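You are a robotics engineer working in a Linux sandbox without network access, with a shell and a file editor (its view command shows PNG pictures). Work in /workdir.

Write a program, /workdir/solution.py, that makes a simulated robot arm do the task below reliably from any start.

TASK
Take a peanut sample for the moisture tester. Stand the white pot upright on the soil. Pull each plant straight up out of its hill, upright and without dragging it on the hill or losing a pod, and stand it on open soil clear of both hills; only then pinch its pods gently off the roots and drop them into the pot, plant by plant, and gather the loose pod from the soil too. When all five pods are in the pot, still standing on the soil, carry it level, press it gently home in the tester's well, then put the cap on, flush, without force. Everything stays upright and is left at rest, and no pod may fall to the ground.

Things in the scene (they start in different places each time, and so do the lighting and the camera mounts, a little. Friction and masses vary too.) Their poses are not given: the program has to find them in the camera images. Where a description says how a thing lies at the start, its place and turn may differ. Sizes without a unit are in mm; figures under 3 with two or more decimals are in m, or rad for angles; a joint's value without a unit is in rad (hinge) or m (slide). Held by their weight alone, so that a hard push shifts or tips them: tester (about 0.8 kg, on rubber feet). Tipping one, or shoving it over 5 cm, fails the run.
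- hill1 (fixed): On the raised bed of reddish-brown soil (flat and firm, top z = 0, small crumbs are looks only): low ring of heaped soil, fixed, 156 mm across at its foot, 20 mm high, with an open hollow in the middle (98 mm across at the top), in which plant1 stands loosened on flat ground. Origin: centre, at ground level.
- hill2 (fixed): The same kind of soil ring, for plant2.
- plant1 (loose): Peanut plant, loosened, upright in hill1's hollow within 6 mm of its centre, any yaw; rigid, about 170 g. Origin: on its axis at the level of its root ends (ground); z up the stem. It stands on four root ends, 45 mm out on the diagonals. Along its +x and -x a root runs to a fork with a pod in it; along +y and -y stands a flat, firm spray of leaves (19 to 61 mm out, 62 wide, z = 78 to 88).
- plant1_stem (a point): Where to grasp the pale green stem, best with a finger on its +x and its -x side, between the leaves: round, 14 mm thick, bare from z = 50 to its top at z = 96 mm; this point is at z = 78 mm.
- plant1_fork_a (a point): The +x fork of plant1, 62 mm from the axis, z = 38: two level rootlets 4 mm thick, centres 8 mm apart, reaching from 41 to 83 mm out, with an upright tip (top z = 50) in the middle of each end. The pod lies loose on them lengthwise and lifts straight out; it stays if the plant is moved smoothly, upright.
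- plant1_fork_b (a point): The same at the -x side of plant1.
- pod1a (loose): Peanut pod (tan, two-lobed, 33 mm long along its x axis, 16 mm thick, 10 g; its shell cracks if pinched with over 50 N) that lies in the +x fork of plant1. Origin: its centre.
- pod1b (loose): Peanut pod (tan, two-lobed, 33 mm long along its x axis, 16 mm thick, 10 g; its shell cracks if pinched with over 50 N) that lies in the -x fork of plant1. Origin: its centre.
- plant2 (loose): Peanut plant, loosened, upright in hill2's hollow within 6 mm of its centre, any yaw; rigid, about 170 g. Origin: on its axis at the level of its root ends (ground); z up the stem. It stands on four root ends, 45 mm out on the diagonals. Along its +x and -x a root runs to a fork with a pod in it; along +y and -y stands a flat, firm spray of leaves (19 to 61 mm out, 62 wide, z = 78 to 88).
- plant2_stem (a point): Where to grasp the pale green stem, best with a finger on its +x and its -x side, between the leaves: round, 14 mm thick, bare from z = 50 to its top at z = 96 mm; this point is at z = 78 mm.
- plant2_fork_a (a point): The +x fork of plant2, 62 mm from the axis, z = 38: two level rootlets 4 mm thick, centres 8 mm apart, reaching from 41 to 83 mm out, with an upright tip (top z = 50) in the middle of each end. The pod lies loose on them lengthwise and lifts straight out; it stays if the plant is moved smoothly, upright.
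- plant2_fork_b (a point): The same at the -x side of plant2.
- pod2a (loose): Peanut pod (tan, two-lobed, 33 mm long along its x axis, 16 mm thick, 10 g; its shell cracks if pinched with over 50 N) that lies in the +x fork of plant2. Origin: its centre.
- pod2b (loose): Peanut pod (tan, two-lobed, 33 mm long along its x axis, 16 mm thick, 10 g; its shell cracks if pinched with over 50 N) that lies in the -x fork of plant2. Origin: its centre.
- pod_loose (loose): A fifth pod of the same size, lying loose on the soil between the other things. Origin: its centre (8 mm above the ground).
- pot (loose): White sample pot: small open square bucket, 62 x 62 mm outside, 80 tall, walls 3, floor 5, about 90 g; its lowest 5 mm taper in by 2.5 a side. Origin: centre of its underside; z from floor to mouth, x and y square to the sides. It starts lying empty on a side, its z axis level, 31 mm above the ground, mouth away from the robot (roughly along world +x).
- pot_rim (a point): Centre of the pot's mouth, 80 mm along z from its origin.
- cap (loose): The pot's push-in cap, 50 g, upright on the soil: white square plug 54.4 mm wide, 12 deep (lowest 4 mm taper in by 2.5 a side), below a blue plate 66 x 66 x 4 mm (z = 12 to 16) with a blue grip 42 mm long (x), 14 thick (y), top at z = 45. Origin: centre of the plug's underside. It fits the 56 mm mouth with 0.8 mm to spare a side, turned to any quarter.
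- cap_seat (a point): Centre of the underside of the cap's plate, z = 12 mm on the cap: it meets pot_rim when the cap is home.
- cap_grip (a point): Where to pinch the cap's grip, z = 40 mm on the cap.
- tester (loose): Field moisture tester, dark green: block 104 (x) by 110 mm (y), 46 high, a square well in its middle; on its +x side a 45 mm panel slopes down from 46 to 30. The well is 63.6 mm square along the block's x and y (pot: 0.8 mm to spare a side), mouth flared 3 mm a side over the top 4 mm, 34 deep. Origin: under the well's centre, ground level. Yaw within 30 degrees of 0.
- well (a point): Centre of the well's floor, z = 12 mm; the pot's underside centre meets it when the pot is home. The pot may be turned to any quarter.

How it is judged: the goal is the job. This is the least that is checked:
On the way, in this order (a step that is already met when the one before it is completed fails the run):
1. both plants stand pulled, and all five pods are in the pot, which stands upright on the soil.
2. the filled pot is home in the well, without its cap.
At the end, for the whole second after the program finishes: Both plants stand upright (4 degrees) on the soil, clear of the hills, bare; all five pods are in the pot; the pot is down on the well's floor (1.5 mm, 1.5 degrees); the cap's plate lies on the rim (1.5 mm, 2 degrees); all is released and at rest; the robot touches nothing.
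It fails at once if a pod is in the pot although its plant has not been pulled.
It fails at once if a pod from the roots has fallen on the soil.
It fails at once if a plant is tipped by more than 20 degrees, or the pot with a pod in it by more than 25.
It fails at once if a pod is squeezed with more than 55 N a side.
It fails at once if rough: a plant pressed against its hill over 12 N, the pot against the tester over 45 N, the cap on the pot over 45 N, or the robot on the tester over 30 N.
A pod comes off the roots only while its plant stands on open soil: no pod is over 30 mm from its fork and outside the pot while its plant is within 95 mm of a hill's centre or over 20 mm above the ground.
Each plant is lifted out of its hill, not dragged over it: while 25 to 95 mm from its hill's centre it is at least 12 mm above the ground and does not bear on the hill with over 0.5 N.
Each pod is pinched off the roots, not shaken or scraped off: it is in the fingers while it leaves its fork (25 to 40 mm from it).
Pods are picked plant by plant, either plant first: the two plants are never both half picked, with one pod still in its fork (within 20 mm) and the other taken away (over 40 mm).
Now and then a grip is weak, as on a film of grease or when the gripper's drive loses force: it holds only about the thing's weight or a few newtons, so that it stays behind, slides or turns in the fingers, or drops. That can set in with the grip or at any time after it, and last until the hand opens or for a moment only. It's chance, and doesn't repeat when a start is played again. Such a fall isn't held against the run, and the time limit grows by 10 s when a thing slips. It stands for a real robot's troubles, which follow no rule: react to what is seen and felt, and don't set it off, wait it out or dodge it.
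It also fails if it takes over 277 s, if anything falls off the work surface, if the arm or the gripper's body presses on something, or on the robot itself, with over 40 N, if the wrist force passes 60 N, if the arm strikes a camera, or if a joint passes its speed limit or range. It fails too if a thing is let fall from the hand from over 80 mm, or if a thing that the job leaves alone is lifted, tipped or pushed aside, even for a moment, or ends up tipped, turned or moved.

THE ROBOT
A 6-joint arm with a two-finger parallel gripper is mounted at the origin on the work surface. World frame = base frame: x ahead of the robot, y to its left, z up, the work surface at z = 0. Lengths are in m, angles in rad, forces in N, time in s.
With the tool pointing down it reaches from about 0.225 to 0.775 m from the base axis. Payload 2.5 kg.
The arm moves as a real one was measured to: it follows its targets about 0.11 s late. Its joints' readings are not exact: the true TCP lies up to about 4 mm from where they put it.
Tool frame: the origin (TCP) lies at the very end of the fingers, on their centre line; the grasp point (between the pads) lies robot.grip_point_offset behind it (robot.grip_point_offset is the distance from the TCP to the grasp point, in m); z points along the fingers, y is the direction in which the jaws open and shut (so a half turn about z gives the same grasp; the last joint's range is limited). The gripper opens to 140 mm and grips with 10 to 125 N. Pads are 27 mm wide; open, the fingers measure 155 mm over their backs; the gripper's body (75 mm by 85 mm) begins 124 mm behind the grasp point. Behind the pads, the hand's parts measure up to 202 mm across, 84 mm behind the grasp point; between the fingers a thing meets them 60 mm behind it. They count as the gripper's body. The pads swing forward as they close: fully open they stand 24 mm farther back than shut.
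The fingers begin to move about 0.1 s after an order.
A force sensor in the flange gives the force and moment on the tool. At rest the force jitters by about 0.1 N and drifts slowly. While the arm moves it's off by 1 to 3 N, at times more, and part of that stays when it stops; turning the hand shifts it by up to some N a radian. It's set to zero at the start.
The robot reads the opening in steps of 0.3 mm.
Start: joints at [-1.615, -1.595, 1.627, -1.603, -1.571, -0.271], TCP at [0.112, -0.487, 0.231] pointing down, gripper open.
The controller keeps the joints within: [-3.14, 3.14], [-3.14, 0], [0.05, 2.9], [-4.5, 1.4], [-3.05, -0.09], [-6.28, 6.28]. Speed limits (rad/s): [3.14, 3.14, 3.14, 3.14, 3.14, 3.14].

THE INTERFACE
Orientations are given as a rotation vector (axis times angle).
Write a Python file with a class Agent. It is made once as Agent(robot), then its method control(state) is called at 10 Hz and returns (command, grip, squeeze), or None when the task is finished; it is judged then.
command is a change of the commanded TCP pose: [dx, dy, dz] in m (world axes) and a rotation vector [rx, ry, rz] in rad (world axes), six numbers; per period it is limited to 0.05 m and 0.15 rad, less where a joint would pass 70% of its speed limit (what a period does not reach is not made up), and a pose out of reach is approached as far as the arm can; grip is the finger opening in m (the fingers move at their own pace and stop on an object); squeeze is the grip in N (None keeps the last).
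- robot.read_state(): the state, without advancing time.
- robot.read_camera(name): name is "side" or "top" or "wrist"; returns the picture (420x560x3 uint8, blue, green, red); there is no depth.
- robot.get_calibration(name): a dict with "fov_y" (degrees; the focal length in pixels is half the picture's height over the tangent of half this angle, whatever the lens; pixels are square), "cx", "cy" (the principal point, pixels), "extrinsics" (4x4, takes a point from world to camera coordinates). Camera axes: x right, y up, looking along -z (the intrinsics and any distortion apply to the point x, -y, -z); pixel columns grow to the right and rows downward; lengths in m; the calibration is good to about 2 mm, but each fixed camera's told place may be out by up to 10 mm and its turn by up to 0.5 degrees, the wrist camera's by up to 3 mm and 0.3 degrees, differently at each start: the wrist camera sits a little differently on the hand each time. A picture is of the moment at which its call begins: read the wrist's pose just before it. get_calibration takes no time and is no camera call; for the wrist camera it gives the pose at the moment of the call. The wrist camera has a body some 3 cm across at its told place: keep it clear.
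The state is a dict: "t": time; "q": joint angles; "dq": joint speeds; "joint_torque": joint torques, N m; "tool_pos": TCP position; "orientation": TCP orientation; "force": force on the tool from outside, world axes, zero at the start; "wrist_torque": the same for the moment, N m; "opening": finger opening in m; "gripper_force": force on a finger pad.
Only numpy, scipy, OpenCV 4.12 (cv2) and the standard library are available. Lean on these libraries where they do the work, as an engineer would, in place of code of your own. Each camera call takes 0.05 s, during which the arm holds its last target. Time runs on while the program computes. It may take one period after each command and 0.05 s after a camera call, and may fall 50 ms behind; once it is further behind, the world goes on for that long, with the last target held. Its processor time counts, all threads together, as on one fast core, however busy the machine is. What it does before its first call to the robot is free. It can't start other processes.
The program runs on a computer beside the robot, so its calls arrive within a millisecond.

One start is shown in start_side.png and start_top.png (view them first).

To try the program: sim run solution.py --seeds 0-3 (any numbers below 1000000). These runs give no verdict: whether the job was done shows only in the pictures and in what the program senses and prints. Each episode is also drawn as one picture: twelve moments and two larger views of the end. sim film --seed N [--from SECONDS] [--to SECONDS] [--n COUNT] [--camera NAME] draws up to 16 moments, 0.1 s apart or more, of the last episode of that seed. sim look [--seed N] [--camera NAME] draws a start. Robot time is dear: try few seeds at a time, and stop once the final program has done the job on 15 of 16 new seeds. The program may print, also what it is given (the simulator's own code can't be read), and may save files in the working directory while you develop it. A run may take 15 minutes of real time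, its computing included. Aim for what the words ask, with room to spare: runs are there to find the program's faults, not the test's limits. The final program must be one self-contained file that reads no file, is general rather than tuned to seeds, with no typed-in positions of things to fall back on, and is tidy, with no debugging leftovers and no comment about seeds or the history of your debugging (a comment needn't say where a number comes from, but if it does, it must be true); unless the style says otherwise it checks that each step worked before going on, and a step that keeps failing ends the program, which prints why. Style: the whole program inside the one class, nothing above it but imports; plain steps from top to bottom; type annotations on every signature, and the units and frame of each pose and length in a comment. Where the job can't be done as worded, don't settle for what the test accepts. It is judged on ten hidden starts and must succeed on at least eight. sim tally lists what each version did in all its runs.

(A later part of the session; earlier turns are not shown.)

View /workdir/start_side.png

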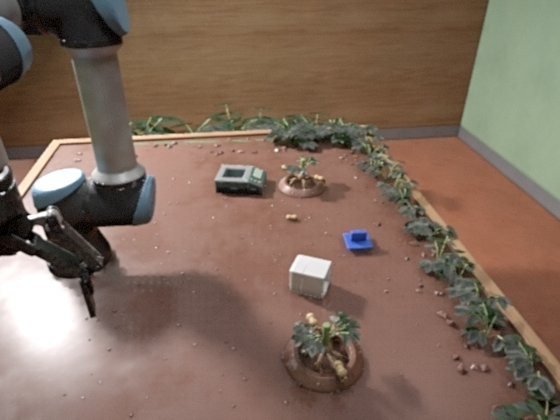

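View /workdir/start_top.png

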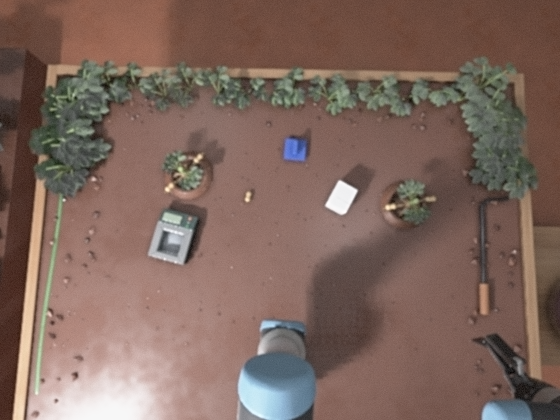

                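raise self.Failure("a pod lies where the fingers cannot reach it")
            self.say(f"moving {plant} off a fallen pod")
            yield from self.find_plant(plant)
            yield from self.move_plant(plant)
            yield from self.find_plant(plant)
            del self.scene["pod"]
        else:
            yield from self.take_pod(hand, opening)

    def gather_strays(self) -> Steps:
        """Search for pods that have fallen and gather them, until five are in the pot."""
        for _ in range(2 * self.TRIES):
            if self.in_pot >= 5:
                return
            pod = yield from self.search_pod()
            if pod is None:
                raise self.Failure(f"only {self.in_pot} pods are in the pot and no other is to be seen")
            self.scene["pod"] = pod
            yield from self.gather_pod()
        raise self.Failure("a fallen pod cannot be gathered")

    def take_pod(self, hand: np.ndarray, opening: float) -> Steps:
        """Pinch a pod with the given hand, lift it straight and release it low inside the pot; True if done."""
        pot = self.scene["pot"]
        self.grip = opening
        yield from self.move([*hand[:2], 0.105, *hand[3:]])
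        yield from self.move(hand + [0, 0, 0.005, 0, 0], 0.2)
        yield from self.feel_down(hand[2], 0.001 if hand[2] > 0.025 else 0.0005)
        try:
            yield from self.grasp("pod", 0.016)
            yield from self.move([*hand[:2], 0.105, *hand[3:]], 0.2)
            yaw = self.nearest_yaw(self.yaw_of(pot), np.pi / 2, toward=pot[:2, 3])
            yield from self.move([*pot[:2, 3], 0.105, yaw, 0], 0.4)
            yield from self.move([*pot[:2, 3], pot[2, 3] + 0.05, yaw, 0], 0.15)
            yield from self.wait(1)
        except self.Slip as slip:
            self.say(str(slip))
            if np.linalg.norm(self.state["tool_pos"][:2] - pot[:2, 3]) > 0.012:
                yield from self.release(opening, 0)
                return False
        yield from self.release(0.026, 0)
        self.in_pot += 1
        self.say(f"pod {self.in_pot} is in the pot")
        return True

    def load_tester(self) -> Steps:
        """Carry the filled pot level to the tester and press it home in the well."""
        for _ in range(self.TRIES + 1):
            tester = yield from self.find_tester()
            pot = yield from self.find_pot()
            offset = np.linalg.inv(tester) @ pot
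            if np.linalg.norm(offset[:3, 3] - [0, 0, self.WELL_FLOOR]) < 0.004 and offset[2, 2] > 0.99:
                self.say("the pot is home in the well")
                return
            if pot[2, 2] < 0.9:
                raise self.Failure("the filled pot has fallen over")
            yaw = self.nearest_yaw(self.yaw_of(pot), np.pi / 2)
            self.grip = 0.085
            yield from self.move([*pot[:2, 3], pot[2, 3] + 0.1, yaw, 0])
            yield from self.move([*pot[:2, 3], pot[2, 3] + 0.044, yaw, 0], 0.12)
            try:
                yield from self.grasp("pot", 0.062, self.pot_outline, pot)
                yield from self.insert(tester @ self.pose_at((0, 0, self.WELL_FLOOR)), 0.034, 0.045)
                self.scene["pot"] = self.held_pose()
                yield from self.release(0.085, 0)
                pot = yield from self.find_pot()
                offset = np.linalg.inv(tester) @ pot
                if np.linalg.norm(offset[:3, 3] - [0, 0, self.WELL_FLOOR]) < 0.004:
                    self.say("the pot is home in the well")
                    return
            except self.Slip as slip:
                self.say(f"{slip}; putting it down to start again")
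                yield from self.put_down_slipped()
                yield from self.release(0.085, 0)
        raise self.Failure("the pot does not go home in the well")

    def cap_pot(self) -> Steps:
        """Push the cap into the pot's mouth until its plate lies on the rim."""
        seat = self.scene["pot"] @ self.pose_at((0, 0, self.POT_HEIGHT - self.CAP_SEAT))
        for attempt in range(self.TRIES + 1):
            cap = yield from self.find_cap()
            offset = np.linalg.inv(seat) @ cap
            if np.linalg.norm(offset[:2, 3]) < 0.003 and abs(offset[2, 3]) < 0.004:
                self.say("the cap is on")
                return
            if attempt == self.TRIES:
                break
            yaw = self.nearest_yaw(self.yaw_of(cap), np.pi)
            self.grip = 0.04
            yield from self.move([*cap[:2, 3], max(cap[2, 3] + 0.06, 0.105), yaw, 0])
            yield from self.move([*cap[:2, 3], cap[2, 3] + 0.021, yaw, 0], 0.15)
            try:
                yield from self.grasp("cap", 0.014, self.cap_outline, cap)
                yield from self.insert(seat, self.CAP_SEAT, 0.048)
            except self.Slip as slip:
                self.say(f"{slip}; putting it down to start again")
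                yield from self.put_down_slipped()
            yield from self.release(0.04, 0)
        raise self.Failure("the cap does not go on flush")

    def insert(self, seat: np.ndarray, depth: float, radius: float) -> Steps:
        """Carry the held thing, `radius` wide, low to the tester and lower it `depth` into its seat (a pose)."""
        here, name = self.held_pose(), self.held.name
        yaw = self.nearest_yaw(self.yaw_of(seat), np.pi / 2, self.yaw_of(here), seat[:2, 3])
        way = np.linspace(here[:2, 3], seat[:2, 3], 60)
        clear = self.footprints(way, [other for other in self.scene if other != "tester"])[0].min(axis=-1) > radius + 0.005
        if clear[0]:
            beside = way[np.argmin(clear) - 1]
            height = self.carry_height(here[:2, 3], beside, radius, [name, "tester"]) + 0.012
            yield from self.carry(self.standing(here[:2, 3], self.yaw_of(here), height), 0.12)
            yield from self.carry(self.standing(beside, yaw, height), 0.22)
        top = seat[2, 3] + depth + 0.008
        yield from self.carry(self.pose_at((*self.held_pose()[:2, 3], top), self.yaw_of(self.held_pose())), 0.15)
        above = self.pose_at((*seat[:2, 3], top), yaw)
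        yield from self.carry(above, 0.15)
        yield from self.settle()
        self.watch()
        home = self.hand_for(self.pose_at(seat[:3, 3], yaw))
        self.squeeze = self.LIGHT
        yield from self.move(home + [0, 0, depth + 0.003, 0, 0], 0.05)
        yield from self.settle()
        rest = self.state["force"].copy()
        for above_home, pace in ((depth - 0.008, 0.001), (0.004, 0.002), (-0.005, 0.0004)):
            if (yield from self.feel_down(home[2] + above_home, pace, rest, 6.0, True)):
                break
        if self.hand[2] - home[2] > 0.003:
            self.squeeze = self.HOLD
            yield from self.move(home + [0, 0, depth + 0.008, 0, 0], 0.08)
            raise self.Slip(f"the {name} catches on the way in")

    def set_down(self, z: float) -> Steps:
        """Lower the held thing until it touches, which is expected with the TCP at world height z."""
        self.squeeze = self.LIGHT
        yield from self.move([*self.hand[:2], z + 0.004, *self.hand[3:]], 0.08)
        yield from self.feel_down(z - 0.005, 0.0005)

    def put_down_slipped(self) -> Steps:
        """Lower what is left in the fingers onto open soil, so that it can be gripped anew."""
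        held, name = self.held, self.held.name
        self.scene[name], self.held = self.held_pose(), None
        yield from self.settle()
        if abs(self.state["opening"] - held.width) > 0.004:
            return
        spots = np.vstack([self.hand[:2], self.spots()])
        spots = spots[self.room(spots, [name]) > 0.055]
        spot = spots[np.argmin(np.linalg.norm(spots - self.hand[:2], axis=1))]
        yield from self.move([*spot, *self.hand[2:]], 0.15)
        self.scene[name][:2, 3] = spot
        self.squeeze = self.LIGHT
        yield from self.feel_down(held.grasp_z + 0.001, 0.003)

    # ------------------------------------------------------------------ finding things

    def look(self, xy: Sequence[float], yaw: float, z: float) -> Steps:
        """Take a wrist picture of the world point xy from TCP height z."""
        yield from self.travel(xy, yaw, z)
        yield from self.settle()
        return self.view("wrist")

    def find_pot(self) -> Steps:
        """Return the pot's pose, whichever face it rests on."""
        centre = (self.scene["pot"] @ [0, 0, 0.04 * (self.scene["pot"][2, 3] > 0.015), 1])[:2]
        self.grip = self.OPEN
        lying_at_start = not self.soundings
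        yaw = self.nearest_yaw(self.yaw_of(self.scene["pot"]), 2 * np.pi if lying_at_start else np.pi / 2)
        view = yield from self.look(centre, yaw, 0.135)
        tester = self.scene["tester"]
        guesses = []
        if np.linalg.norm(centre - tester[:2, 3]) < 0.05:
            guesses.append(tester @ self.pose_at((0, 0, self.WELL_FLOOR)))
        _, rough = self.locate(view, "lying pot", centre, (0.1, 0.1), np.radians(np.arange(-90, 90, 6)), 0.002)
        for turn in (0,) if lying_at_start else (0, np.pi):
            guesses.append(rough @ self.pose_at((0, 0, 0.031), turn, np.pi / 2) @ self.pose_at((0, 0, -0.04)))
        _, rough = self.locate(view, "pot", centre, (0.1, 0.1), np.radians(np.arange(0, 90, 6)), 0.002)
        guesses += [rough, rough @ self.pose_at((0, 0, self.POT_HEIGHT), 0, np.pi)]
        pot, quality = self.best_fit(view, self.pot_outline, guesses, self.ON_GROUND)
        if quality < 0.6:
            raise self.Failure("the wrist camera does not show the pot")
        middle = self.apply(pot, np.array([0, 0, 0.04]))
        if np.linalg.norm(middle[:2] - tester[:2, 3]) > 0.05:
            self.soundings.append(middle - [0, 0, 0.04 if abs(pot[2, 2]) > 0.9 else 0.031])
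        self.scene["pot"] = pot
        return pot

    def find_plant(self, name: str) -> Steps:
        """Return the pose of a plant that stands upright."""
        rough = self.scene[name]
        self.grip = self.OPEN
        view = yield from self.look(rough[:2, 3], self.nearest_yaw(self.yaw_of(rough) + np.pi / 2, np.pi), 0.125)
        score, rough = self.locate(view, "plant", rough[:2, 3], (0.05, 0.05), np.radians(np.arange(0, 180, 4)), 0.002)
        plant, quality = self.fit(view, self.plant_outline, rough, self.AT_KNOWN_HEIGHT, (5, 3, 2))
        if score < 0.3 or quality < 0.3:
            raise self.Failure(f"{name} is not seen standing upright")
        self.scene[name] = plant
        return plant

    def find_tester(self) -> Steps:
        """Return the tester's pose."""
        rough = self.scene["tester"]
        self.grip = self.OPEN
        yaw = self.nearest_yaw(self.yaw_of(rough), np.pi / 2, toward=rough[:2, 3])
        view = yield from self.look(rough[:2, 3], yaw, self.TRAVEL_Z)
        yaws = self.yaw_of(rough) + np.radians(np.arange(-12, 13, 2))
        _, rough = self.locate(view, "tester", rough[:2, 3], (0.04, 0.04), yaws, 0.002)
        tester, quality = self.fit(view, self.tester_outline, rough, self.ON_GROUND)
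        if quality < 0.5:
            raise self.Failure("the wrist camera does not show the tester")
        self.soundings.append(tester[:3, 3])
        self.scene["tester"] = tester
        return tester

    def find_cap(self) -> Steps:
        """Return the cap's pose, with its x axis along the grip."""
        rough, pot = self.scene["cap"], self.scene["pot"]
        self.grip = self.OPEN
        near_pot = np.linalg.norm(rough[:2, 3] - pot[:2, 3]) < 0.05
        view = yield from self.look(rough[:2, 3], self.nearest_yaw(self.yaw_of(rough), np.pi / 2), 0.15 if near_pot else 0.12)
        guesses = []
        for height in (0, self.TESTER_TOP, self.WELL_FLOOR + self.POT_HEIGHT - self.CAP_SEAT):
            yaws = np.radians(np.arange(0, 90, 6))
            guesses.append(self.locate(view, "cap", rough[:2, 3], (0.12, 0.12), yaws, 0.002, height=height)[1])
        cap, quality = self.best_fit(view, self.cap_outline, guesses, self.ON_GROUND)
        if quality < 0.6:
            raise self.Failure("the cap is not seen upright")
        turns = [cap, cap @ self.pose_at((0, 0, 0), np.pi / 2)]
        contrasts = [self.find_edges(view, self.grip_outline(view, turn), turn, 2)[2].mean() for turn in turns]
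        self.scene["cap"] = turns[int(np.argmax(contrasts))]
        return self.scene["cap"]

    def pod_in_fork(self, view: SimpleNamespace, fork: np.ndarray) -> np.ndarray | None:
        """The pose of the pod in a fork (a pose), or None if the fork is bare."""
        yaws = self.yaw_of(fork) + np.radians(np.arange(-30, 31, 6))
        score, rough = self.locate(view, "pod", fork[:2, 3], (0.007, 0.007), yaws, 0.001, height=self.FORK[2] - 0.008)
        pod, quality = self.fit(view, self.pod_outline, rough @ self.pose_at((0, 0, 0.008)), self.AT_KNOWN_HEIGHT, (4, 2, 2))
        return pod if score > 0.5 and quality > 0.55 else None

    def stray_pod(self, view: SimpleNamespace, xy: Sequence[float], reach: float) -> np.ndarray | None:
        """The pose of a pod that lies outside the pot within `reach` of the world point xy, or None."""
        yaws = np.radians(np.arange(0, 180, 12))
        score, rough = self.locate(view, "pod", xy, (reach, reach), yaws, 0.0015, ["pot"])
        pod, quality = self.fit(view, self.pod_outline, rough @ self.pose_at((0, 0, 0.008)), self.AT_KNOWN_HEIGHT, (4, 2, 2))
        return pod if score > 0.5 and quality > 0.5 else None

    def search_pod(self) -> Steps:
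        """Return the rough pose of a fallen pod, or None."""
        self.grip = self.OPEN
        places = [self.scene[name][:2, 3] for name in ("plant1", "plant2", "pot", "hill1", "hill2", "cap", "tester")]
        for xy in places:
            view = yield from self.look(xy, np.arctan2(xy[1], xy[0]), 0.22)
            pod = self.stray_pod(view, xy, 0.25)
            if pod is not None:
                return pod
        return None

    # ------------------------------------------------------------------ planning

    def spots(self) -> np.ndarray:
        """World points (x, y) on the bed, in easy reach, at which a thing may be stood."""
        grid = np.array(list(product(np.arange(0.27, 0.68, 0.02), np.arange(-0.46, 0.47, 0.02))))
        reach = np.linalg.norm(grid, axis=1)
        return grid[(reach > 0.33) & (reach < 0.68)]

    def plan_pot_turn(self, pot: np.ndarray) -> tuple[np.ndarray, np.ndarray, float]:
        """The hands at which the pot is gripped and set down a quarter turn later, and the lift between them."""
        middle, tester = self.apply(pot, np.array([0, 0, 0.04])), self.scene["tester"][:2, 3]
        lying = pot[2, 2] > -0.5
        yaw = self.nearest_yaw(np.arctan2(pot[1, 2], pot[0, 2]), 2 * np.pi) if lying else self.nearest_yaw(self.yaw_of(pot), np.pi / 2)
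        spots = self.spots()
        spots = spots[self.room(spots, ["pot"]) > 0.08]
        cost = (np.linalg.norm(spots - tester, axis=1) + 0.3 * np.linalg.norm(spots - middle[:2], axis=1)
                + 3 * self.carry_height(spots, tester, 0.05, ["pot", "tester"]))
        for pitch in np.radians([35, 25, 45, 15]):
            start = self.backed(np.r_[middle, yaw, pitch], -0.0188)
            if not self.hand_fits(np.linspace(self.backed(start, 0.09), start, 4), 0.085, ["pot"]):
                continue
            for spot, turn in product(spots[np.argsort(cost)], np.radians([0, 30, -30, 60, -60, 90, -90])):
                z = self.ground(spot) + (0.04 if lying else 0.031)
                end = self.backed(np.r_[spot, z, np.arctan2(spot[1], spot[0]) + turn, pitch - np.pi / 2], -0.0188)
                if not self.hand_fits([end, self.backed(end, 0.08)], 0.095, ["pot"]):
                    continue
                lowest = self.carry_height(middle[:2], spot, 0.07, ["pot"]) + 0.03
                for lift in (lowest, lowest + 0.04, lowest + 0.08):
                    if self.hand_fits(np.linspace(start, end, 16) + [0, 0, lift, 0, 0], 0.062, ["pot"]):
                        return start, end, lift
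        raise self.Failure("there is no room to turn the pot up")

    def plan_plant_spot(self, name: str) -> np.ndarray:
        """The world point (x, y) for a plant: free, near the pot, with a low way to it, off the pot's way."""
        here, pot = self.scene[name][:2, 3], self.scene["pot"][:2, 3]
        spots = self.spots()
        spots = spots[self.room(spots, [name]) > 0.125]
        if not len(spots):
            raise self.Failure(f"there is no open soil for {name}")
        cost = (np.linalg.norm(spots - here, axis=1) + 0.6 * np.linalg.norm(spots - pot, axis=1)
                + 8 * self.carry_height(here, spots, 0.09, [name]))
        for thing in ("pot", "cap"):
            way = np.linspace(self.scene[thing][:2, 3], self.scene["tester"][:2, 3], 20)
            cost += 0.15 * (np.linalg.norm(spots[:, None] - way, axis=2).min(axis=1) < 0.135)
        return spots[np.argmin(cost)]

    def plan_pod_grasp(self, pod: np.ndarray) -> tuple[np.ndarray | None, float]:
        """The hand and the opening for a pod on the ground; the hand is None if things are in the way."""
        for opening, turn in ((0.036, 0), (0.026, 0), (0.036, 0.5), (0.036, -0.5), (0.045, np.pi / 2)):
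            hand = np.r_[pod[:2, 3], pod[2, 3] - 0.0045, self.nearest_yaw(self.yaw_of(pod) + turn, np.pi), 0]
            if self.hand_fits([hand, hand + [0, 0, 0.03, 0, 0]], opening, ["pod", "hill1", "hill2"], 0.0):
                return hand, opening
        return None, 0.0

    def footprints(self, xy: np.ndarray, skip: Sequence[str]) -> tuple[np.ndarray, np.ndarray]:
        """Level distances from world points (..., 2) to each obstacle prism, and the prisms' heights."""
        distances, heights = [], []
        for name, pose in self.scene.items():
            if name in skip:
                continue
            local = (xy - pose[:2, 3]) @ self.pose_at((0, 0, 0), self.yaw_of(pose))[:2, :2]
            for x, y, half_x, half_y, rounding, height in self.SHAPES[name.rstrip("12")]:
                outside = np.maximum(np.abs(local - [x, y]) - [half_x, half_y], 0)
                distances.append(np.maximum(np.linalg.norm(outside, axis=-1) - rounding, 0))
                heights.append(height + max(pose[2, 3] - self.ground(pose[:2, 3]), 0))
        return np.stack(distances, axis=-1), np.array(heights)

    def room(self, xy: np.ndarray, skip: Sequence[str]) -> np.ndarray:
        """Level distance from world points (..., 2) to the nearest obstacle."""
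        return self.footprints(xy, skip)[0].min(axis=-1)

    def carry_height(self, start: np.ndarray, end: np.ndarray, radius: float, skip: Sequence[str]) -> np.ndarray:
        """Height of the tallest obstacle within `radius` of the straight way between world points (x, y)."""
        distances, heights = self.footprints(np.linspace(start, end, 25), skip)
        return ((distances.min(axis=0) < radius) * heights).max(axis=-1)

    def hand_fits(self, hands: Iterable[np.ndarray], opening: float, skip: Sequence[str], margin: float = 0.004) -> bool:
        """Whether the arm reaches each hand in comfort, with gripper, camera and wrist clear of obstacles."""
        half = opening / 2
        # Balls (x, y, z, radius) in the tool frame: the body, camera and wrist, then the fingers.
        balls = [(0, 0, -0.17, 0.05), (0, 0, -0.23, 0.05), (0.078, 0, -0.224, 0.03), (0, 0, -0.3, 0.06),
                 (0, 0, -self.WRIST_LENGTH, 0.07), (-0.1, 0, -self.WRIST_LENGTH, 0.07)]
        for side in (-1, 1):
            balls += [(x, side * (half + 0.004), z, 0.005) for x in (-0.009, 0, 0.009) for z in (-0.004, -0.025, -0.045)]
            balls += [(0, side * (half + 0.013), -0.078, 0.02), (0, side * (half / 2 + 0.03), -0.115, 0.025)]
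        balls = np.array(balls)
        poses = [self.pose_of(hand) for hand in hands]
        wrists = np.array([np.linalg.norm(self.apply(pose, np.array([0, 0, -self.WRIST_LENGTH]))[:2]) for pose in poses])
        if wrists.min() < 0.29 or wrists.max() > 0.83:
            return False
        centres = np.array([self.apply(pose, balls[:, :3]) for pose in poses])
        distances, heights = self.footprints(centres[..., :2], skip)
        gaps = np.hypot(distances, np.maximum(centres[..., 2:] - heights, 0)).min(axis=-1)
        return bool((gaps - balls[:, 3]).min() > margin)

    def distance_to_pot(self, number: str) -> float:
        return float(np.linalg.norm(self.scene["plant" + number][:2, 3] - self.scene["pot"][:2, 3]))

    def distance_to_pod(self, name: str) -> float:
        return float(np.linalg.norm(self.scene[name][:2, 3] - self.scene["pod"][:2, 3]))

    def ground(self, xy: Sequence[float]) -> float:
        """World height of the soil at xy as the joint readings put it, from the nearest soundings."""
        if not self.soundings:
            return 0.0
        points = np.array(self.soundings)
        return float(np.average(points[:, 2], weights=1 / (0.01 + ((points[:, :2] - xy) ** 2).sum(axis=1))))

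    def standing(self, xy: Sequence[float], yaw: float, height: float = 0.0) -> np.ndarray:
        """The pose of an upright thing at the world point xy, `height` above the soil."""
        return self.pose_at((*xy, self.ground(xy) + height), yaw)

    def nearest_yaw(self, yaw: float, step: float, near: float | None = None, toward: np.ndarray | None = None) -> float:
        """The yaw + n * step nearest to `near` (default: the hand's), allowing for a swing to the point `toward`."""
        azimuth = np.arctan2(self.hand[1], self.hand[0])
        swing = 0.0 if toward is None else np.arctan2(toward[1], toward[0]) - azimuth
        if near is None:
            near = azimuth + np.clip(self.hand[3] - azimuth, -1.0, 1.0)
        return float(yaw + step * np.round((near + swing / 2 - yaw) / step))

    # ------------------------------------------------------------------ moving

    def step(self, hand: np.ndarray) -> Steps:
        """Aim at a hand for one period; notices a held thing leaving the fingers."""
        target = self.pose_of(hand)
        turn = Rotation.from_matrix(target[:3, :3] @ self.sent[:3, :3].T).as_rotvec()
        command = np.r_[target[:3, 3] - self.sent[:3, 3], turn]
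        self.hand, self.sent = np.array(hand, float), target
        yield command, self.grip, self.squeeze
        if self.held and self.state["opening"] < self.held.width - 0.004:
            raise self.Slip(f"the {self.held.name} has left the fingers")

    def wait(self, periods: int) -> Steps:
        for _ in range(periods):
            yield from self.step(self.hand)

    def settle(self) -> Steps:
        """Wait for the arm to stop; make up for any motion that the controller has cut short."""
        for _ in range(12):
            yield from self.wait(1)
            if np.abs(self.state["dq"]).max() < 0.006:
                tool = self.tool_pose(self.state)
                if np.abs(tool - self.sent).max() < 0.002:
                    return
                self.sent = tool
                yield from self.wait(2)

    def move(self, hand: Sequence[float], speed: float = 0.5, turn_speed: float = 1.5, watched: bool = False) -> Steps:
        """Go straight to a hand, easing in and out, at the given top speeds (m/s, rad/s)."""
        start, change = self.hand, np.array(hand, float) - self.hand
        way = np.linspace(start, hand, 12)
        distance = np.linalg.norm(change[:3])
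        azimuth = np.unwrap(np.arctan2(way[:, 1], way[:, 0]))
        turn = 11 * np.abs(np.diff([azimuth, way[:, 3] - azimuth, way[:, 4]])).max()
        if distance < 1e-4 and turn < 1e-3:
            return
        acceleration = min(5 * speed, 1.5)
        duration = max(1.5 * distance / speed, np.sqrt(6 * distance / acceleration), 1.5 * turn / turn_speed, np.sqrt(turn))
        count = int(np.ceil(duration / self.PERIOD))
        for index in range(1, count + 1):
            part = index / count
            yield from self.step(start + change * part * part * (3 - 2 * part))
            if watched and (count - index) % 5 == 0 and index > 2:
                self.watch()

    def travel(self, xy: Sequence[float], yaw: float, z: float) -> Steps:
        """Go over everything to the world point xy, and point the fingers down at TCP height z."""
        pot = self.scene["pot"]
        safe = max(self.TRAVEL_Z - 0.012, pot[2, 3] + 0.125 if pot[2, 3] > 0.007 and pot[2, 2] > 0.9 else 0)
        if self.hand[2] < safe - 0.001 and np.linalg.norm(self.hand[:2] - xy) > 0.02:
            yield from self.move([*self.hand[:2], safe, *self.hand[3:]])
        middle = (self.hand[:2] + xy) / 2
        if np.linalg.norm(middle) < 0.3:
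            yield from self.move([*(middle * 0.38 / np.linalg.norm(middle)), max(z, safe), (self.hand[3] + yaw) / 2, 0])
        yield from self.move([*xy, z, yaw, 0])

    def carry(self, pose: np.ndarray, speed: float) -> Steps:
        """Move the held thing to a pose, watching that it stays put in the fingers."""
        yield from self.move(self.hand_for(pose), speed, 1.1, True)

    def feel_down(self, z: float, pace: float, rest: np.ndarray | None = None, limit: float = 3.0, give: bool = False) -> Steps:
        """Descend by `pace` a period to world height z; stop and return True on a push over `limit`.

        `rest` is the force reading without contact; with `give`, the hand yields to sideways pushes.
        """
        if rest is None:
            yield from self.wait(2)
            rest = self.state["force"].copy()
        while self.hand[2] > z + 1e-5:
            push = self.state["force"] - rest
            if push[2] > limit:
                yield from self.step(np.r_[self.hand[:2], self.state["tool_pos"][2] + 0.0001, self.hand[3:]])
                return True
            aside = give * np.clip((push[:2] - np.clip(push[:2], -3, 3)) * 3e-5, -0.0003, 0.0003)
            yield from self.step(np.r_[self.hand[:2] + aside, max(z, self.hand[2] - pace), self.hand[3:]])
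        return False

    def open_to(self, opening: float) -> Steps:
        """Order a finger opening and wait until the fingers have stopped."""
        self.grip = opening
        for period in range(12):
            before = self.state["opening"]
            yield from self.wait(1)
            if abs(self.state["opening"] - opening) < 0.0005 or (period > 1 and abs(self.state["opening"] - before) < 0.0004):
                return

    def grasp(self, name: str, width: float, outline: Outline | None = None, pose: np.ndarray | None = None) -> Steps:
        """Close on a thing `width` wide; given its outline and pose, measure how it sits in the fingers."""
        self.squeeze = self.HOLD
        yield from self.wait(1)
        yield from self.open_to(0.0)
        opening = self.state["opening"]
        in_tool = np.eye(4) if pose is None else np.linalg.inv(self.sent) @ pose
        self.held = SimpleNamespace(name=name, width=opening, outline=outline, in_tool=in_tool, grasp_z=self.hand[2])
        if opening < width - 0.004 or (outline and opening > width + 0.004):
            raise self.Slip(f"the fingers have missed the {name}")
        if outline:
            view = self.view("wrist")
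            seen, self.held.quality = self.fit(view, outline, view.tool @ in_tool, self.IN_FINGERS, (6, 3, 2), view.tool)
            self.held.in_tool = self.held.first = np.linalg.inv(view.tool) @ seen

    def watch(self) -> None:
        """Measure anew how the held thing sits in the fingers; raises Slip if it has moved."""
        held, view = self.held, self.view("wrist")
        seen, quality = self.fit(view, held.outline, view.tool @ held.in_tool, self.IN_FINGERS, (5, 2), view.tool)
        points = held.outline(view, seen)[:, :3]
        moved = self.project(view, self.apply(seen, points)) - self.project(view, self.apply(view.tool @ held.first, points))
        if quality < 0.55 * held.quality or np.median(np.linalg.norm(moved, axis=1)) > 2.5:  # pixels
            raise self.Slip(f"the {held.name} has slipped in the fingers")
        held.in_tool = np.linalg.inv(view.tool) @ seen

    def release(self, opening: float, retreat: float) -> Steps:
        """Open the fingers, draw them back along their length by `retreat`, then rise clear."""
        if self.held and self.held.outline:
            self.scene[self.held.name] = self.held_pose()
        self.held = None
        yield from self.open_to(opening)
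        if self.hand[4] < -0.1 or self.hand[4] > 0.1:
            yield from self.move(self.backed(self.hand, retreat), 0.2)
        yield from self.move([*self.hand[:2], max(self.hand[2] + 0.05, self.TRAVEL_Z - 0.01), *self.hand[3:]], 0.25)

    def held_pose(self) -> np.ndarray:
        return self.sent @ self.held.in_tool

    def hand_for(self, pose: np.ndarray) -> np.ndarray:
        """The hand that brings the held thing to a pose."""
        tool = pose @ np.linalg.inv(self.held.in_tool)
        yaw, pitch, _ = Rotation.from_matrix(tool[:3, :3]).as_euler("ZYX")
        return np.r_[tool[:3, 3], self.nearest_yaw(yaw, 2 * np.pi, self.hand[3]), pitch]

    def backed(self, hand: np.ndarray, distance: float) -> np.ndarray:
        """The hand drawn back along the fingers by `distance`."""
        return np.r_[hand[:3] - distance * self.pose_of(hand)[:3, 2], hand[3:]]

    # ------------------------------------------------------------------ seeing

    def view(self, camera: str) -> SimpleNamespace:
        """A picture with its geometry; `eye` takes world points to camera axes x right, y down, z ahead."""
        state, told = self.robot.read_state(), self.robot.get_calibration(camera)
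        picture = self.robot.read_camera(camera)
        tool, eye = self.tool_pose(state), np.diag([1.0, -1, -1, 1]) @ told["extrinsics"]
        if camera == "wrist":
            eye = eye @ tool @ self.mount @ np.linalg.inv(tool)
        return SimpleNamespace(picture=picture, eye=eye, tool=tool, opening=state["opening"],
                               ycc=cv2.cvtColor(picture, cv2.COLOR_BGR2YCrCb).astype(np.float32),
                               focal=len(picture) / 2 / np.tan(np.radians(told["fov_y"]) / 2),
                               centre=np.array([told["cx"], told["cy"]]))

    def project(self, view: SimpleNamespace, points: np.ndarray) -> np.ndarray:
        """Pixels (column, row) of world points."""
        local = self.apply(view.eye, points)
        return view.centre + view.focal * local[..., :2] / local[..., 2:]

    def colour(self, view: SimpleNamespace, name: str) -> np.ndarray:
        """How well each pixel has the named colour, from 0 to 1."""
        light, red, yellow = cv2.split(cv2.cvtColor(view.picture.astype(np.float32) / 255, cv2.COLOR_BGR2Lab))
        leafy = yellow - red - np.median((yellow - red)[::8, ::8])
        ramps = {"blue": [(-yellow, 10, 20)], "tan": [(leafy, 5, 11), (red, -4, 0)],
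                 "green": [(leafy, 3, 8), (-red, -4, 2)], "grey": [(-red, -8, -3)],
                 "white": [(-red, -9, -4), (light, 55, 72)]}[name]
        return np.prod([np.clip((value - low) / (high - low), 0, 1) for value, low, high in ramps], axis=0)

    def locate(self, view: SimpleNamespace, look: str, centre: Sequence[float], reach: Sequence[float], yaws: np.ndarray,
               cell: float, avoid: Sequence[str] = (), height: float = 0.0) -> tuple[float, np.ndarray]:
        """Match a look within `reach` (x, y) of a world point, on maps of `cell` size, off the things in `avoid`.

        Returns the score (1 is perfect) and the upright pose, `height` above the soil.
        """
        rim = 0.01
        size = max(np.hypot(abs(x) + a, abs(y) + b) for *_, patches in self.LOOKS[look] for x, y, a, b in patches)
        pad = int((size + rim) / cell) + 1
        axes = [middle + cell * np.arange(-int(half / cell) - pad, int(half / cell) + pad + 1) for middle, half in zip(centre, reach)]
        grid = np.stack(np.meshgrid(*axes, indexing="ij"), axis=-1)
        own = cell * np.stack(np.mgrid[-pad:pad + 1, -pad:pad + 1], axis=-1)
        scores = 0.0
        for colour, z, patches in self.LOOKS[look]:
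            points = np.dstack([grid, np.full(grid.shape[:2], z + height + self.ground(centre))])
            seen = cv2.remap(self.colour(view, colour), self.project(view, points).astype(np.float32), None, cv2.INTER_LINEAR)
            matches = []
            for yaw in yaws:
                local = own @ self.pose_at((0, 0, 0), yaw)[:2, :2]
                outside = np.min([(np.abs(local - [x, y]) - [a, b]).max(axis=-1) for x, y, a, b in patches], axis=0)
                inner, ring = outside < 0, (outside >= 0) & (outside < rim)
                template = (inner / inner.sum() - ring / ring.sum()).astype(np.float32)
                matches.append(cv2.matchTemplate(seen, template, cv2.TM_CCORR))
            scores = scores + np.array(matches) / len(self.LOOKS[look])
        places = grid[pad:-pad, pad:-pad]
        if avoid:
            scores[:, self.room(places, [name for name in self.scene if name not in avoid]) < 0.7 * size] = -1
        turn, row, column = np.unravel_index(np.argmax(scores), scores.shape)
        return float(scores[turn, row, column]), self.standing(places[row, column], yaws[turn], height)

    def find_edges(self, view: SimpleNamespace, outline: np.ndarray, pose: np.ndarray,
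                   span: float) -> tuple[np.ndarray, np.ndarray, np.ndarray]:
        """The strongest edge within `span` pixels across each outline point: its pixel, normal and contrast."""
        pixels = self.project(view, self.apply(pose, outline[:, :3]))
        along = self.project(view, self.apply(pose, outline[:, :3] + 0.001 * outline[:, 3:])) - pixels
        along /= np.linalg.norm(along, axis=1, keepdims=True)
        normals = along[:, ::-1] * [1, -1]
        offsets = np.arange(-span - 1, span + 1.1, 0.5)
        lines = pixels[:, None] + offsets[:, None] * normals[:, None]
        profiles = np.mean([cv2.remap(view.ycc, (lines + shift * along[:, None]).astype(np.float32), None, cv2.INTER_CUBIC)
                            for shift in (-1, 0, 1)], axis=0)
        slopes = np.linalg.norm((profiles[:, 2:] - profiles[:, :-2]) * [1, 3, 3], axis=2)
        best = (slopes * (1 - 0.3 * (offsets[1:-1] / span) ** 2))[:, 1:-1].argmax(axis=1) + 1
        before, peak, after = (slopes[np.arange(len(best)), best + shift] for shift in (-1, 0, 1))
        fraction = np.clip((before - after) / (2 * np.minimum(before - 2 * peak + after, -1e-6)), -0.5, 0.5)
        return pixels + (offsets[best + 1] + 0.5 * fraction)[:, None] * normals, normals, peak

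    def fit(self, view: SimpleNamespace, outline: Outline, pose: np.ndarray, freedom: Sequence[float],
            spans: Sequence[float] = (7, 3, 2), axes: np.ndarray | None = None) -> tuple[np.ndarray, float]:
        """Move a pose until its outline lies on the picture's edges; returns it and the share that does.

        `freedom` counts along and about `axes` (a pose; default: world axes at the thing's origin).
        """
        axes = self.pose_at(pose[:3, 3]) if axes is None else axes
        in_axes, free = np.linalg.inv(axes) @ pose, np.flatnonzero(freedom)
        hidden = self.finger_mask(view) if outline != self.fingertip_outline else np.zeros(view.picture.shape[:2], bool)

        def moved(amounts: np.ndarray) -> np.ndarray:
            change, matrix = np.zeros(6), np.eye(4)
            change[free] = amounts * np.take(freedom, free)
            matrix[:3, :3], matrix[:3, 3] = cv2.Rodrigues(change[3:])[0], change[:3]
            return axes @ matrix @ in_axes

        def misses(amounts: np.ndarray) -> np.ndarray:
            across = ((self.project(view, self.apply(moved(amounts), points[:, :3])) - edges) * normals).sum(axis=1)
            return np.r_[across * (contrast > 7), 0.3 * amounts]

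        amounts = np.zeros(len(free))
        for span in spans:
            points = outline(view, moved(amounts))
            columns, rows = np.round(self.project(view, self.apply(moved(amounts), points[:, :3]))).astype(int).T
            points = points[~np.pad(hidden, 1, constant_values=True)[np.clip(rows + 1, 0, 421), np.clip(columns + 1, 0, 561)]]
            if len(points) < 10:
                return pose, 0.0
            edges, normals, contrast = self.find_edges(view, points, moved(amounts), span)
            amounts = least_squares(misses, amounts, loss="soft_l1" if span > 2 else "cauchy", f_scale=0.4, max_nfev=10).x
        return moved(amounts), float(np.mean((np.abs(misses(amounts)[:len(points)]) < 0.7) & (contrast > 7)))

    def best_fit(self, view: SimpleNamespace, outline: Outline, guesses: Sequence[np.ndarray],
                 freedom: Sequence[float]) -> tuple[np.ndarray, float]:
        """The best of the fits that start from several poses."""
        fits = [self.fit(view, outline, guess, freedom) for guess in guesses]
        return fits[int(np.argmax([quality for _, quality in fits]))]

    def finger_mask(self, view: SimpleNamespace) -> np.ndarray:
        """The pixels that the fingers may cover."""
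        mask = np.zeros(view.picture.shape[:2], np.uint8)
        half, tip = view.opening / 2, self.tip_z(view.opening)
        # Cross-sections (half x, inner y, outer y, z) of a pad and of its links, tool frame.
        pad = [(0.0135, half, half + 0.0075, tip), (0.0135, half, half + 0.0075, tip - 0.065)]
        links = [(0.019, half, half + 0.033, tip - 0.068), (0.019, 0.004, 0.066, -0.15)]
        for side, part in product((-1, 1), (pad, links)):
            corners = np.array([(x, side * y, z) for a, *ys, z in part for x in (-a, a) for y in ys])
            cv2.fillConvexPoly(mask, cv2.convexHull(np.int32(self.project(view, self.apply(view.tool, corners)))), 1)
        return cv2.dilate(mask, np.ones((7, 7), np.uint8)) > 0

    # ------------------------------------------------------------------ outlines
    # An outline is an array of points with their directions (x, y, z, dx, dy, dz) in the thing's frame.

    def fingertip_outline(self, view: SimpleNamespace, pose: np.ndarray) -> np.ndarray:
        half, z = view.opening / 2, self.tip_z(view.opening)
        return np.vstack([self.line(np.array([0.0135, side * half, z]), np.array([x, side * y, z]), spacing)
                          for side in (-1, 1) for x, y, spacing in ((0.0135, half + 0.0075, 0.001), (-0.0135, half, 0.0025))])

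    def pot_outline(self, view: SimpleNamespace, pose: np.ndarray) -> np.ndarray:
        corners = [self.square(0.0285, 0.0285, 0), self.square(0.031, 0.031, 0.005), self.square(0.031, 0.031, self.POT_HEIGHT)]
        return self.silhouette(view, pose, np.vstack(corners))

    def cap_outline(self, view: SimpleNamespace, pose: np.ndarray) -> np.ndarray:
        return self.silhouette(view, pose, np.vstack([self.square(0.033, 0.033, z) for z in (self.CAP_SEAT, 0.016)]))

    def grip_outline(self, view: SimpleNamespace, pose: np.ndarray) -> np.ndarray:
        return self.loop(self.square(0.021, 0.007, 0.045))

    def tester_outline(self, view: SimpleNamespace, pose: np.ndarray) -> np.ndarray:
        return np.vstack([self.loop(self.square(x, y, self.TESTER_TOP)) for x, y in ((0.052, 0.055), (0.0318, 0.0318))])

    def pod_outline(self, view: SimpleNamespace, pose: np.ndarray, degrees: Iterable[float] = range(-110, 111, 10)) -> np.ndarray:
        """The rims of both lobes as the camera sees them, at the given angles from the pod's ends."""
        sight = np.linalg.inv(view.eye @ pose)[:3, 3]
        across = np.cross(sight, [1, 0, 0])
        outward = np.cross(across, sight)
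        across, outward = across / np.linalg.norm(across), outward / np.linalg.norm(outward)
        return np.vstack([self.arc(np.array([end * 0.0085, 0, 0]), end * outward, across, 0.008, degrees) for end in (-1, 1)])

    def plant_outline(self, view: SimpleNamespace, pose: np.ndarray) -> np.ndarray:
        """The top of the stem and the flanks of both pods."""
        parts = [self.arc(np.array([0, 0, 0.096]), np.eye(3)[0], np.eye(3)[1], 0.007, range(0, 360, 10))]
        for side in (-1, 1):
            fork = self.FORK * [side, 1, 1]
            flanks = self.pod_outline(view, pose @ self.pose_at(fork), (-105, -90, -75, -60, 60, 75, 90, 105))
            parts.append(flanks + np.r_[fork, 0, 0, 0])
        return np.vstack(parts)

    def silhouette(self, view: SimpleNamespace, pose: np.ndarray, corners: np.ndarray) -> np.ndarray:
        """The outline of the convex body with these corners, as the camera sees it."""
        pixels = self.project(view, self.apply(pose, corners)).astype(np.float32)
        return self.loop(corners[cv2.convexHull(pixels, returnPoints=False)[:, 0]])

    def loop(self, corners: np.ndarray) -> np.ndarray:
        return np.vstack([self.line(start, end, 0.0025) for start, end in zip(corners, np.roll(corners, 1, axis=0))])

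    @staticmethod
    def line(start: np.ndarray, end: np.ndarray, spacing: float) -> np.ndarray:
        length = np.linalg.norm(end - start)
        points = np.linspace(start, end, max(int(length / spacing), 2) + 2)[1:-1]
        return np.hstack([points, np.tile((end - start) / length, (len(points), 1))])

    @staticmethod
    def arc(centre: np.ndarray, first: np.ndarray, second: np.ndarray, radius: float, degrees: Iterable[float]) -> np.ndarray:
        """Points of a circle, at angles counted from the unit vector `first` towards `second`."""
        angles = np.radians(list(degrees))[:, None]
        return np.hstack([centre + radius * (np.cos(angles) * first + np.sin(angles) * second),
                          np.cos(angles) * second - np.sin(angles) * first])

    @staticmethod
    def square(half_x: float, half_y: float, z: float) -> np.ndarray:
        return np.array([(half_x, half_y, z), (-half_x, half_y, z), (-half_x, -half_y, z), (half_x, -half_y, z)])

    # ------------------------------------------------------------------ geometry

    @staticmethod
    def tip_z(opening: float) -> float:
        """Tool z of the fingertips: they swing back on 0.1 m links, by 0.024 when fully open."""
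        return float(0.1 * (np.sqrt(1 - (opening / 0.2 - 0.049) ** 2) - 0.9988))

    @staticmethod
    def pose_at(position: Sequence[float], yaw: float = 0.0, pitch: float = 0.0, roll: float = 0.0) -> np.ndarray:
        pose = np.eye(4)
        pose[:3, :3], pose[:3, 3] = Rotation.from_euler("ZYX", [yaw, pitch, roll]).as_matrix(), position
        return pose

    def pose_of(self, hand: np.ndarray) -> np.ndarray:
        return self.pose_at(hand[:3], hand[3], hand[4], np.pi)

    @staticmethod
    def tool_pose(state: dict[str, Any]) -> np.ndarray:
        pose = np.eye(4)
        pose[:3, :3], pose[:3, 3] = Rotation.from_rotvec(state["orientation"]).as_matrix(), state["tool_pos"]
        return pose

    @staticmethod
    def yaw_of(pose: np.ndarray) -> float:
        """The heading of a pose's x axis, read from its y axis so that it holds for any pitch."""
        return float(np.arctan2(-pose[0, 1], pose[1, 1]))

    @staticmethod
    def apply(pose: np.ndarray, points: np.ndarray) -> np.ndarray:
        return points @ pose[:3, :3].T + pose[:3, 3]
E
cat > devtail.py <<'E'

import pickle, os, time, traceback
np.set_printoptions(precision=1, suppress=True, linewidth=200)
Base = Agent
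class Agent(Base):
    def __init__(s, robot):
        super().__init__(robot); s.V=[]; s.L=[]; s.T=[]; s.t0=time.time()
    def note(s, x): s.T.append(f"{s.state['t']:6.1f} {x}")
    def say(s, x): super().say(x); s.note('## '+x)
    def control(s, st):
        s.L.append((st, s.hand.copy(), s.grip, s.squeeze))
        try: out = super().control(st)
        except Exception: print(traceback.format_exc()); out = None
        if out is None:
            print('key', s.key, 'views', len(s.V), 'real', round(time.time()-s.t0))
            pickle.dump((s.V, s.L, s.T), open(f'/workdir/d/r{s.key}.pkl', 'wb'))
        return out
    def view(s, c):
        v = super().view(c)
        if not s.V: s.key = int(abs(v.eye[2,3])*1e7)
        v.rec = dict(t=s.state['t'], picture=v.picture, eye=v.eye, tool=v.tool, opening=v.opening, focal=v.focal, centre=v.centre, fits=[], scene={k:p.copy() for k,p in s.scene.items()}, soundings=list(s.soundings))
        s.V.append(v.rec); s.note(f'view {len(s.V)-1}'); return v
    def locate(s, v, look, *a, **k):
        r = super().locate(v, look, *a, **k); s.note(f'   locate {look} {r[0]:.2f} {r[1][:3,3]*1e3} {np.degrees(s.yaw_of(r[1])):.0f}'); return r
    def fit(s, v, o, pose, fr, *a, **k):
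        p, q = super().fit(v, o, pose, fr, *a, **k)
        w = np.linalg.inv(v.tool) @ p if fr == s.IN_FINGERS or o == s.fingertip_outline else p
        s.note(f"   fit {o.__name__[:-8]} q={q:.2f} {'tool' if w is not p else ''} {w[:3,3]*1e3} yaw {np.degrees(s.yaw_of(w)):.1f} z {np.round(w[:3,2]*100,1)}")
        v.rec['fits'].append((s.project(v, s.apply(p, o(v, p)[:, :3])), q, o.__name__, p, pose)); return p, q
    def feel_down(s, z, pace, *a, **k):
        n=len(s.L); r = yield from super().feel_down(z, pace, *a, **k)
        F=np.array([l[0]['force'] for l in s.L[n-1:]]); F-=F[0]
        s.note(f'   feel to {z*1e3:.1f} at {s.hand[2]*1e3:.1f} {r} maxF {np.abs(F).max(0)}'); return r
    def grasp(s, *a, **k):
        yield from super().grasp(*a, **k); s.note(f"   grasp {a[0]} {s.state['opening']*1e3:.1f} F {s.state['gripper_force']:.1f}")
E
cat > dev.sh <<'E'
cat solution.py devtail.py > dev.py
sim run dev.py --seeds $1 > out.txt 2>&1
python3 - <<'P'
import re,os
t=open('out.txt').read()
for m in re.finditer(r'seed (\d+): (?:(?!\nseed \d+: ).)*?key (\d+)',t,re.S): os.replace(f'd/r{m[2]}.pkl',f'd/run{m[1]}.pkl')
P
cat out.txt
E
cat > show.py <<'E'
import pickle,sys,cv2,numpy as np
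V,L,T=pickle.load(open(f'd/run{sys.argv[1]}.pkl','rb'))
if len(sys.argv)==2: print('\n'.join(T));sys.exit()
ids=eval('list('+sys.argv[2]+')');zoom=float(sys.argv[3]) if len(sys.argv)>3 else 1;I=[]
for i in ids:
    v=V[i];im=cv2.resize(v['picture'],None,fx=zoom,fy=zoom,interpolation=cv2.INTER_CUBIC)
    if v['fits']:
        f=max(v['fits'],key=lambda f:f[1])
        for p in f[0]: cv2.circle(im,tuple(np.int32(np.clip((p+.5)*zoom,-9,9999))),int(zoom>1.5),(0,0,255) if 'cap' not in f[2] else (0,255,0),-1)
    h,w=im.shape[:2];im=im[h//2-210:h//2+210,w//2-280:w//2+280].copy()
    cv2.putText(im,f"{i} t={v['t']:.1f}",(5,20),0,.7,(255,255,0),2);I.append(im)
while len(I)%3:I.append(I[0]*0)
cv2.imwrite('m.png',np.vstack([np.hstack(I[i:i+3]) for i in range(0,len(I),3)]))
E
cat > off.py <<'E'
import pickle,numpy as np,time,solution
np.set_printoptions(precision=2,suppress=True,linewidth=200)
class Rb:
    def __init__(s,d): s.d=d
    def read_state(s): return s.d['st']
    def get_calibration(s,n): return s.d[n][1]
    def read_camera(s,n): return s.d[n][0]
for k in range(16):
    d=pickle.load(open(f'd/s{k}.pkl','rb'));a=solution.Agent(Rb(d));a.state=d['st'];lo=a.locate;sc=[]
    def f(*x,**y): r=lo(*x,**y);sc.append(r[0]);return r
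    a.locate=f;t=time.time();a.survey();t=time.time()-t
    print(k,round(t,2),np.array(sc),*[f"{n}{p[:2,3]}{np.degrees(a.yaw_of(p)):.0f}" for n,p in a.scene.items() if n[0]!='h'])
    p=a.scene['pot']@a.pose_at((0,0,.031),0,np.pi/2)@a.pose_at((0,0,-.04));a.hand=np.r_[p[:3,3],0,0];t=time.time()
    s,e,l=a.plan_pot_turn(p);a.scene['pot']=a.pose_at((*e[:2],0));print('    ',s,e,round(l,3),round(time.time()-t,2),end=' ')
    for n in sorted('12',key=a.distance_to_pot,reverse=True):
        n='plant'+n;sp=a.plan_plant_spot(n);print(sp,a.carry_height(a.scene[n][:2,3],sp,.088,[n]),end=' ');a.scene[n]=a.pose_at((*sp,0))
    print()
E
python3 off.py
```

```text
0 0.99 [0.59 0.52 0.63 0.74 0.65 0.78] plant1[ 0.54 -0.36]40 plant2[0.6  0.24]-40 tester[0.43 0.36]20 cap[ 0.62 -0.  ]-20 pot[ 0.47 -0.15]-80 pod[0.46 0.01]70
     [ 0.47 -0.14  0.02 -1.4   0.61] [ 0.43  0.22  0.03  1.48 -0.96] 0.046 0.01 [ 0.51 -0.16] 0.02 [0.33 0.08] 0.08 
1 0.72 [0.58 0.57 0.49 0.7  0.76 0.78] plant1[0.41 0.39]-50 plant2[ 0.55 -0.37]-30 tester[0.64 0.23]-30 cap[0.6  0.03]-90 pot[ 0.45 -0.13]-0 pod[ 0.49 -0.  ]-20
     [ 0.44 -0.13  0.02  0.    0.61] [ 0.51  0.15  0.03  1.32 -0.96] 0.046 0.01 [ 0.53 -0.16] 0.02 [0.35 0.2 ] 0.02 
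2 0.64 [0.57 0.57 0.63 0.72 0.67 0.76] plant1[ 0.54 -0.4 ]-20 plant2[0.42 0.35]-10 tester[0.61 0.23]5 cap[0.64 0.01]-90 pot[ 0.48 -0.11]20 pod[0.48 0.02]50
     [ 0.47 -0.12  0.02  0.35  0.61] [ 0.54  0.11  0.03  0.71 -0.96] 0.046 0.01 [ 0.53 -0.18] 0.02 [0.37 0.14] 0.02 
3 0.65 [0.61 0.48 0.63 0.8  0.66 0.79] plant1[0.4  0.34]40 plant2[ 0.54 -0.41]30 tester[0.63 0.2 ]-25 cap[ 0.64 -0.01]-60 pot[ 0.47 -0.14]10 pod[ 0.48 -0.01]40
     [ 0.46 -0.14  0.02  0.17  0.61] [ 0.56  0.09  0.03  0.67 -0.96] 0.046 0.01 [ 0.55 -0.2 ] 0.02 [0.37 0.14] 0.02 
4 0.67 [0.59 0.59 0.56 0.78 0.78 0.78] plant1[0.45 0.44]-70 plant2[0.55 0.26]-40 tester[ 0.54 -0.4 ]5 cap[0.65 0.06]-30 pot[ 0.49 -0.07]-10 pod[0.54 0.1 ]-40
     [ 0.48 -0.06  0.02 -0.17  0.61] [ 0.55 -0.26  0.03  0.07 -0.96] 0.03 0.01 [0.33 0.26] 0.02 [ 0.47 -0.02] 0.02 
5 0.72 [0.57 0.5  0.49 0.76 0.72 0.73] plant1[ 0.59 -0.33]20 plant2[0.46 0.48]-80 tester[0.61 0.2 ]25 cap[0.63 0.01]-20 pot[ 0.44 -0.19]-40 pod[0.51 0.12]-70
     [ 0.43 -0.19  0.02 -0.7   0.61] [ 0.45  0.22  0.03  1.47 -0.96] 0.046 0.01 [ 0.53 -0.12] 0.02 [0.31 0.34] 0.02 
6 0.64 [0.63 0.56 0.55 0.79 0.63 0.78] plant1[0.43 0.26]70 plant2[ 0.48 -0.5 ]60 tester[0.61 0.25]-25 cap[0.55 0.08]-20 pot[ 0.45 -0.27]-40 pod[ 0.54 -0.03]40
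     [ 0.44 -0.26  0.02 -0.7   0.61] [ 0.69  0.06  0.03  0.09 -0.96] 0.046 0.01 [ 0.53 -0.3 ] 0.02 [0.37 0.06] 0.02 
7 0.65 [0.58 0.58 0.67 0.66 0.67 0.77] plant1[ 0.52 -0.36]20 plant2[0.6  0.21]-0 tester[0.42 0.38]-5 cap[0.64 0.01]-30 pot[ 0.45 -0.17]-90 pod[0.45 0.  ]50
     [ 0.45 -0.16  0.02 -1.57  0.61] [ 0.43  0.26  0.03  1.56 -0.96] 0.046 0.01 [ 0.47 -0.16] 0.02 [0.35 0.1 ] 0.08 
8 0.67 [0.6  0.59 0.64 0.83 0.68 0.79] plant1[0.6  0.18]20 plant2[ 0.58 -0.34]80 tester[0.42 0.39]-5 cap[ 0.67 -0.12]-70 pot[ 0.52 -0.14]40 pod[ 0.54 -0.02]-70
     [ 0.51 -0.14  0.02  0.7   0.61] [ 0.43  0.26  0.03  1.56 -0.96] 0.085 0.01 [ 0.47 -0.16] 0.02 [0.41 0.08] 0.02 
9 0.67 [0.56 0.52 0.57 0.83 0.78 0.79] plant1[0.54 0.38]-20 plant2[0.64 0.19]70 tester[ 0.57 -0.36]-0 cap[0.72 0.03]-20 pot[ 0.53 -0.03]40 pod[0.45 0.01]-40
     [ 0.52 -0.04  0.02  0.7   0.61] [ 0.57 -0.22  0.03  0.14 -0.96] 0.03 0.01 [0.43 0.2 ] 0.02 [ 0.41 -0.12] 0.02 
10 0.63 [0.6  0.57 0.56 0.76 0.75 0.77] plant1[0.62 0.17]-60 plant2[0.48 0.31]70 tester[ 0.55 -0.37]30 cap[ 0.67 -0.02]-10 pot[ 0.56 -0.09]-10 pod[ 0.42 -0.1 ]20
     [ 0.55 -0.09  0.02 -0.17  0.61] [ 0.55 -0.22  0.03  0.13 -0.96] 0.03 0.01 [0.41 0.12] 0.02 [0.29 0.4 ] 0.02 
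11 0.68 [0.57 0.5  0.61 0.7  0.66 0.8 ] plant1[0.59 0.2 ]-60 plant2[ 0.51 -0.4 ]60 tester[0.39 0.36]5 cap[0.61 0.02]-10 pot[ 0.47 -0.19]80 pod[0.44 0.03]70
     [ 0.47 -0.2   0.02  1.4   0.61] [ 0.39  0.24  0.03  1.56 -0.96] 0.046 0.01 [ 0.45 -0.2 ] 0.02 [ 0.65 -0.14] 0.045 
12 0.74 [0.6  0.53 0.4  0.76 0.68 0.78] plant1[ 0.5  -0.38]-40 plant2[0.52 0.19]-20 tester[0.41 0.39]20 cap[0.62 0.01]-40 pot[ 0.6  -0.27]-30 pod[0.43 0.06]-70
     [ 0.59 -0.26  0.01 -0.52  0.26] [ 0.35  0.26  0.04  1.65 -1.31] 0.126 0.01 [ 0.47 -0.18] 0.02 [ 0.33 -0.04] 0.02 
13 0.8 [0.53 0.5  0.53 0.73 0.73 0.79] plant1[ 0.55 -0.4 ]50 plant2[0.45 0.38]50 tester[0.62 0.21]25 cap[ 0.63 -0.01]-70 pot[ 0.51 -0.14]10 pod[0.45 0.04]-70
     [ 0.5  -0.14  0.02  0.17  0.61] [ 0.51  0.13  0.03  1.28 -0.96] 0.046 0.01 [ 0.51 -0.2 ] 0.02 [0.35 0.2 ] 0.02 
14 1.05 [0.59 0.56 0.6  0.71 0.76 0.75] plant1[ 0.57 -0.24]10 plant2[0.38 0.28]80 tester[0.63 0.24]-0 cap[ 0.64 -0.01]-70 pot[ 0.45 -0.11]-20 pod[ 0.42 -0.01]-40
     [ 0.44 -0.11  0.02 -0.35  0.61] [ 0.62  0.11  0.03  0.69 -0.96] 0.075 0.01 [ 0.37 -0.14] 0.02 [0.53 0.42] 0.02 
15 1.33 [0.59 0.57 0.59 0.74 0.78 0.77] plant1[0.56 0.32]-80 plant2[0.33 0.37]40 tester[ 0.55 -0.39]30 cap[0.66 0.09]-30 pot[ 0.56 -0.04]30 pod[ 0.43 -0.07]50
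     [ 0.55 -0.05  0.02  0.52  0.61] [ 0.55 -0.24  0.03  0.1  -0.96] 0.03 0.02 [0.41 0.18] 0.02 [ 0.63 -0.08] 0.045
```

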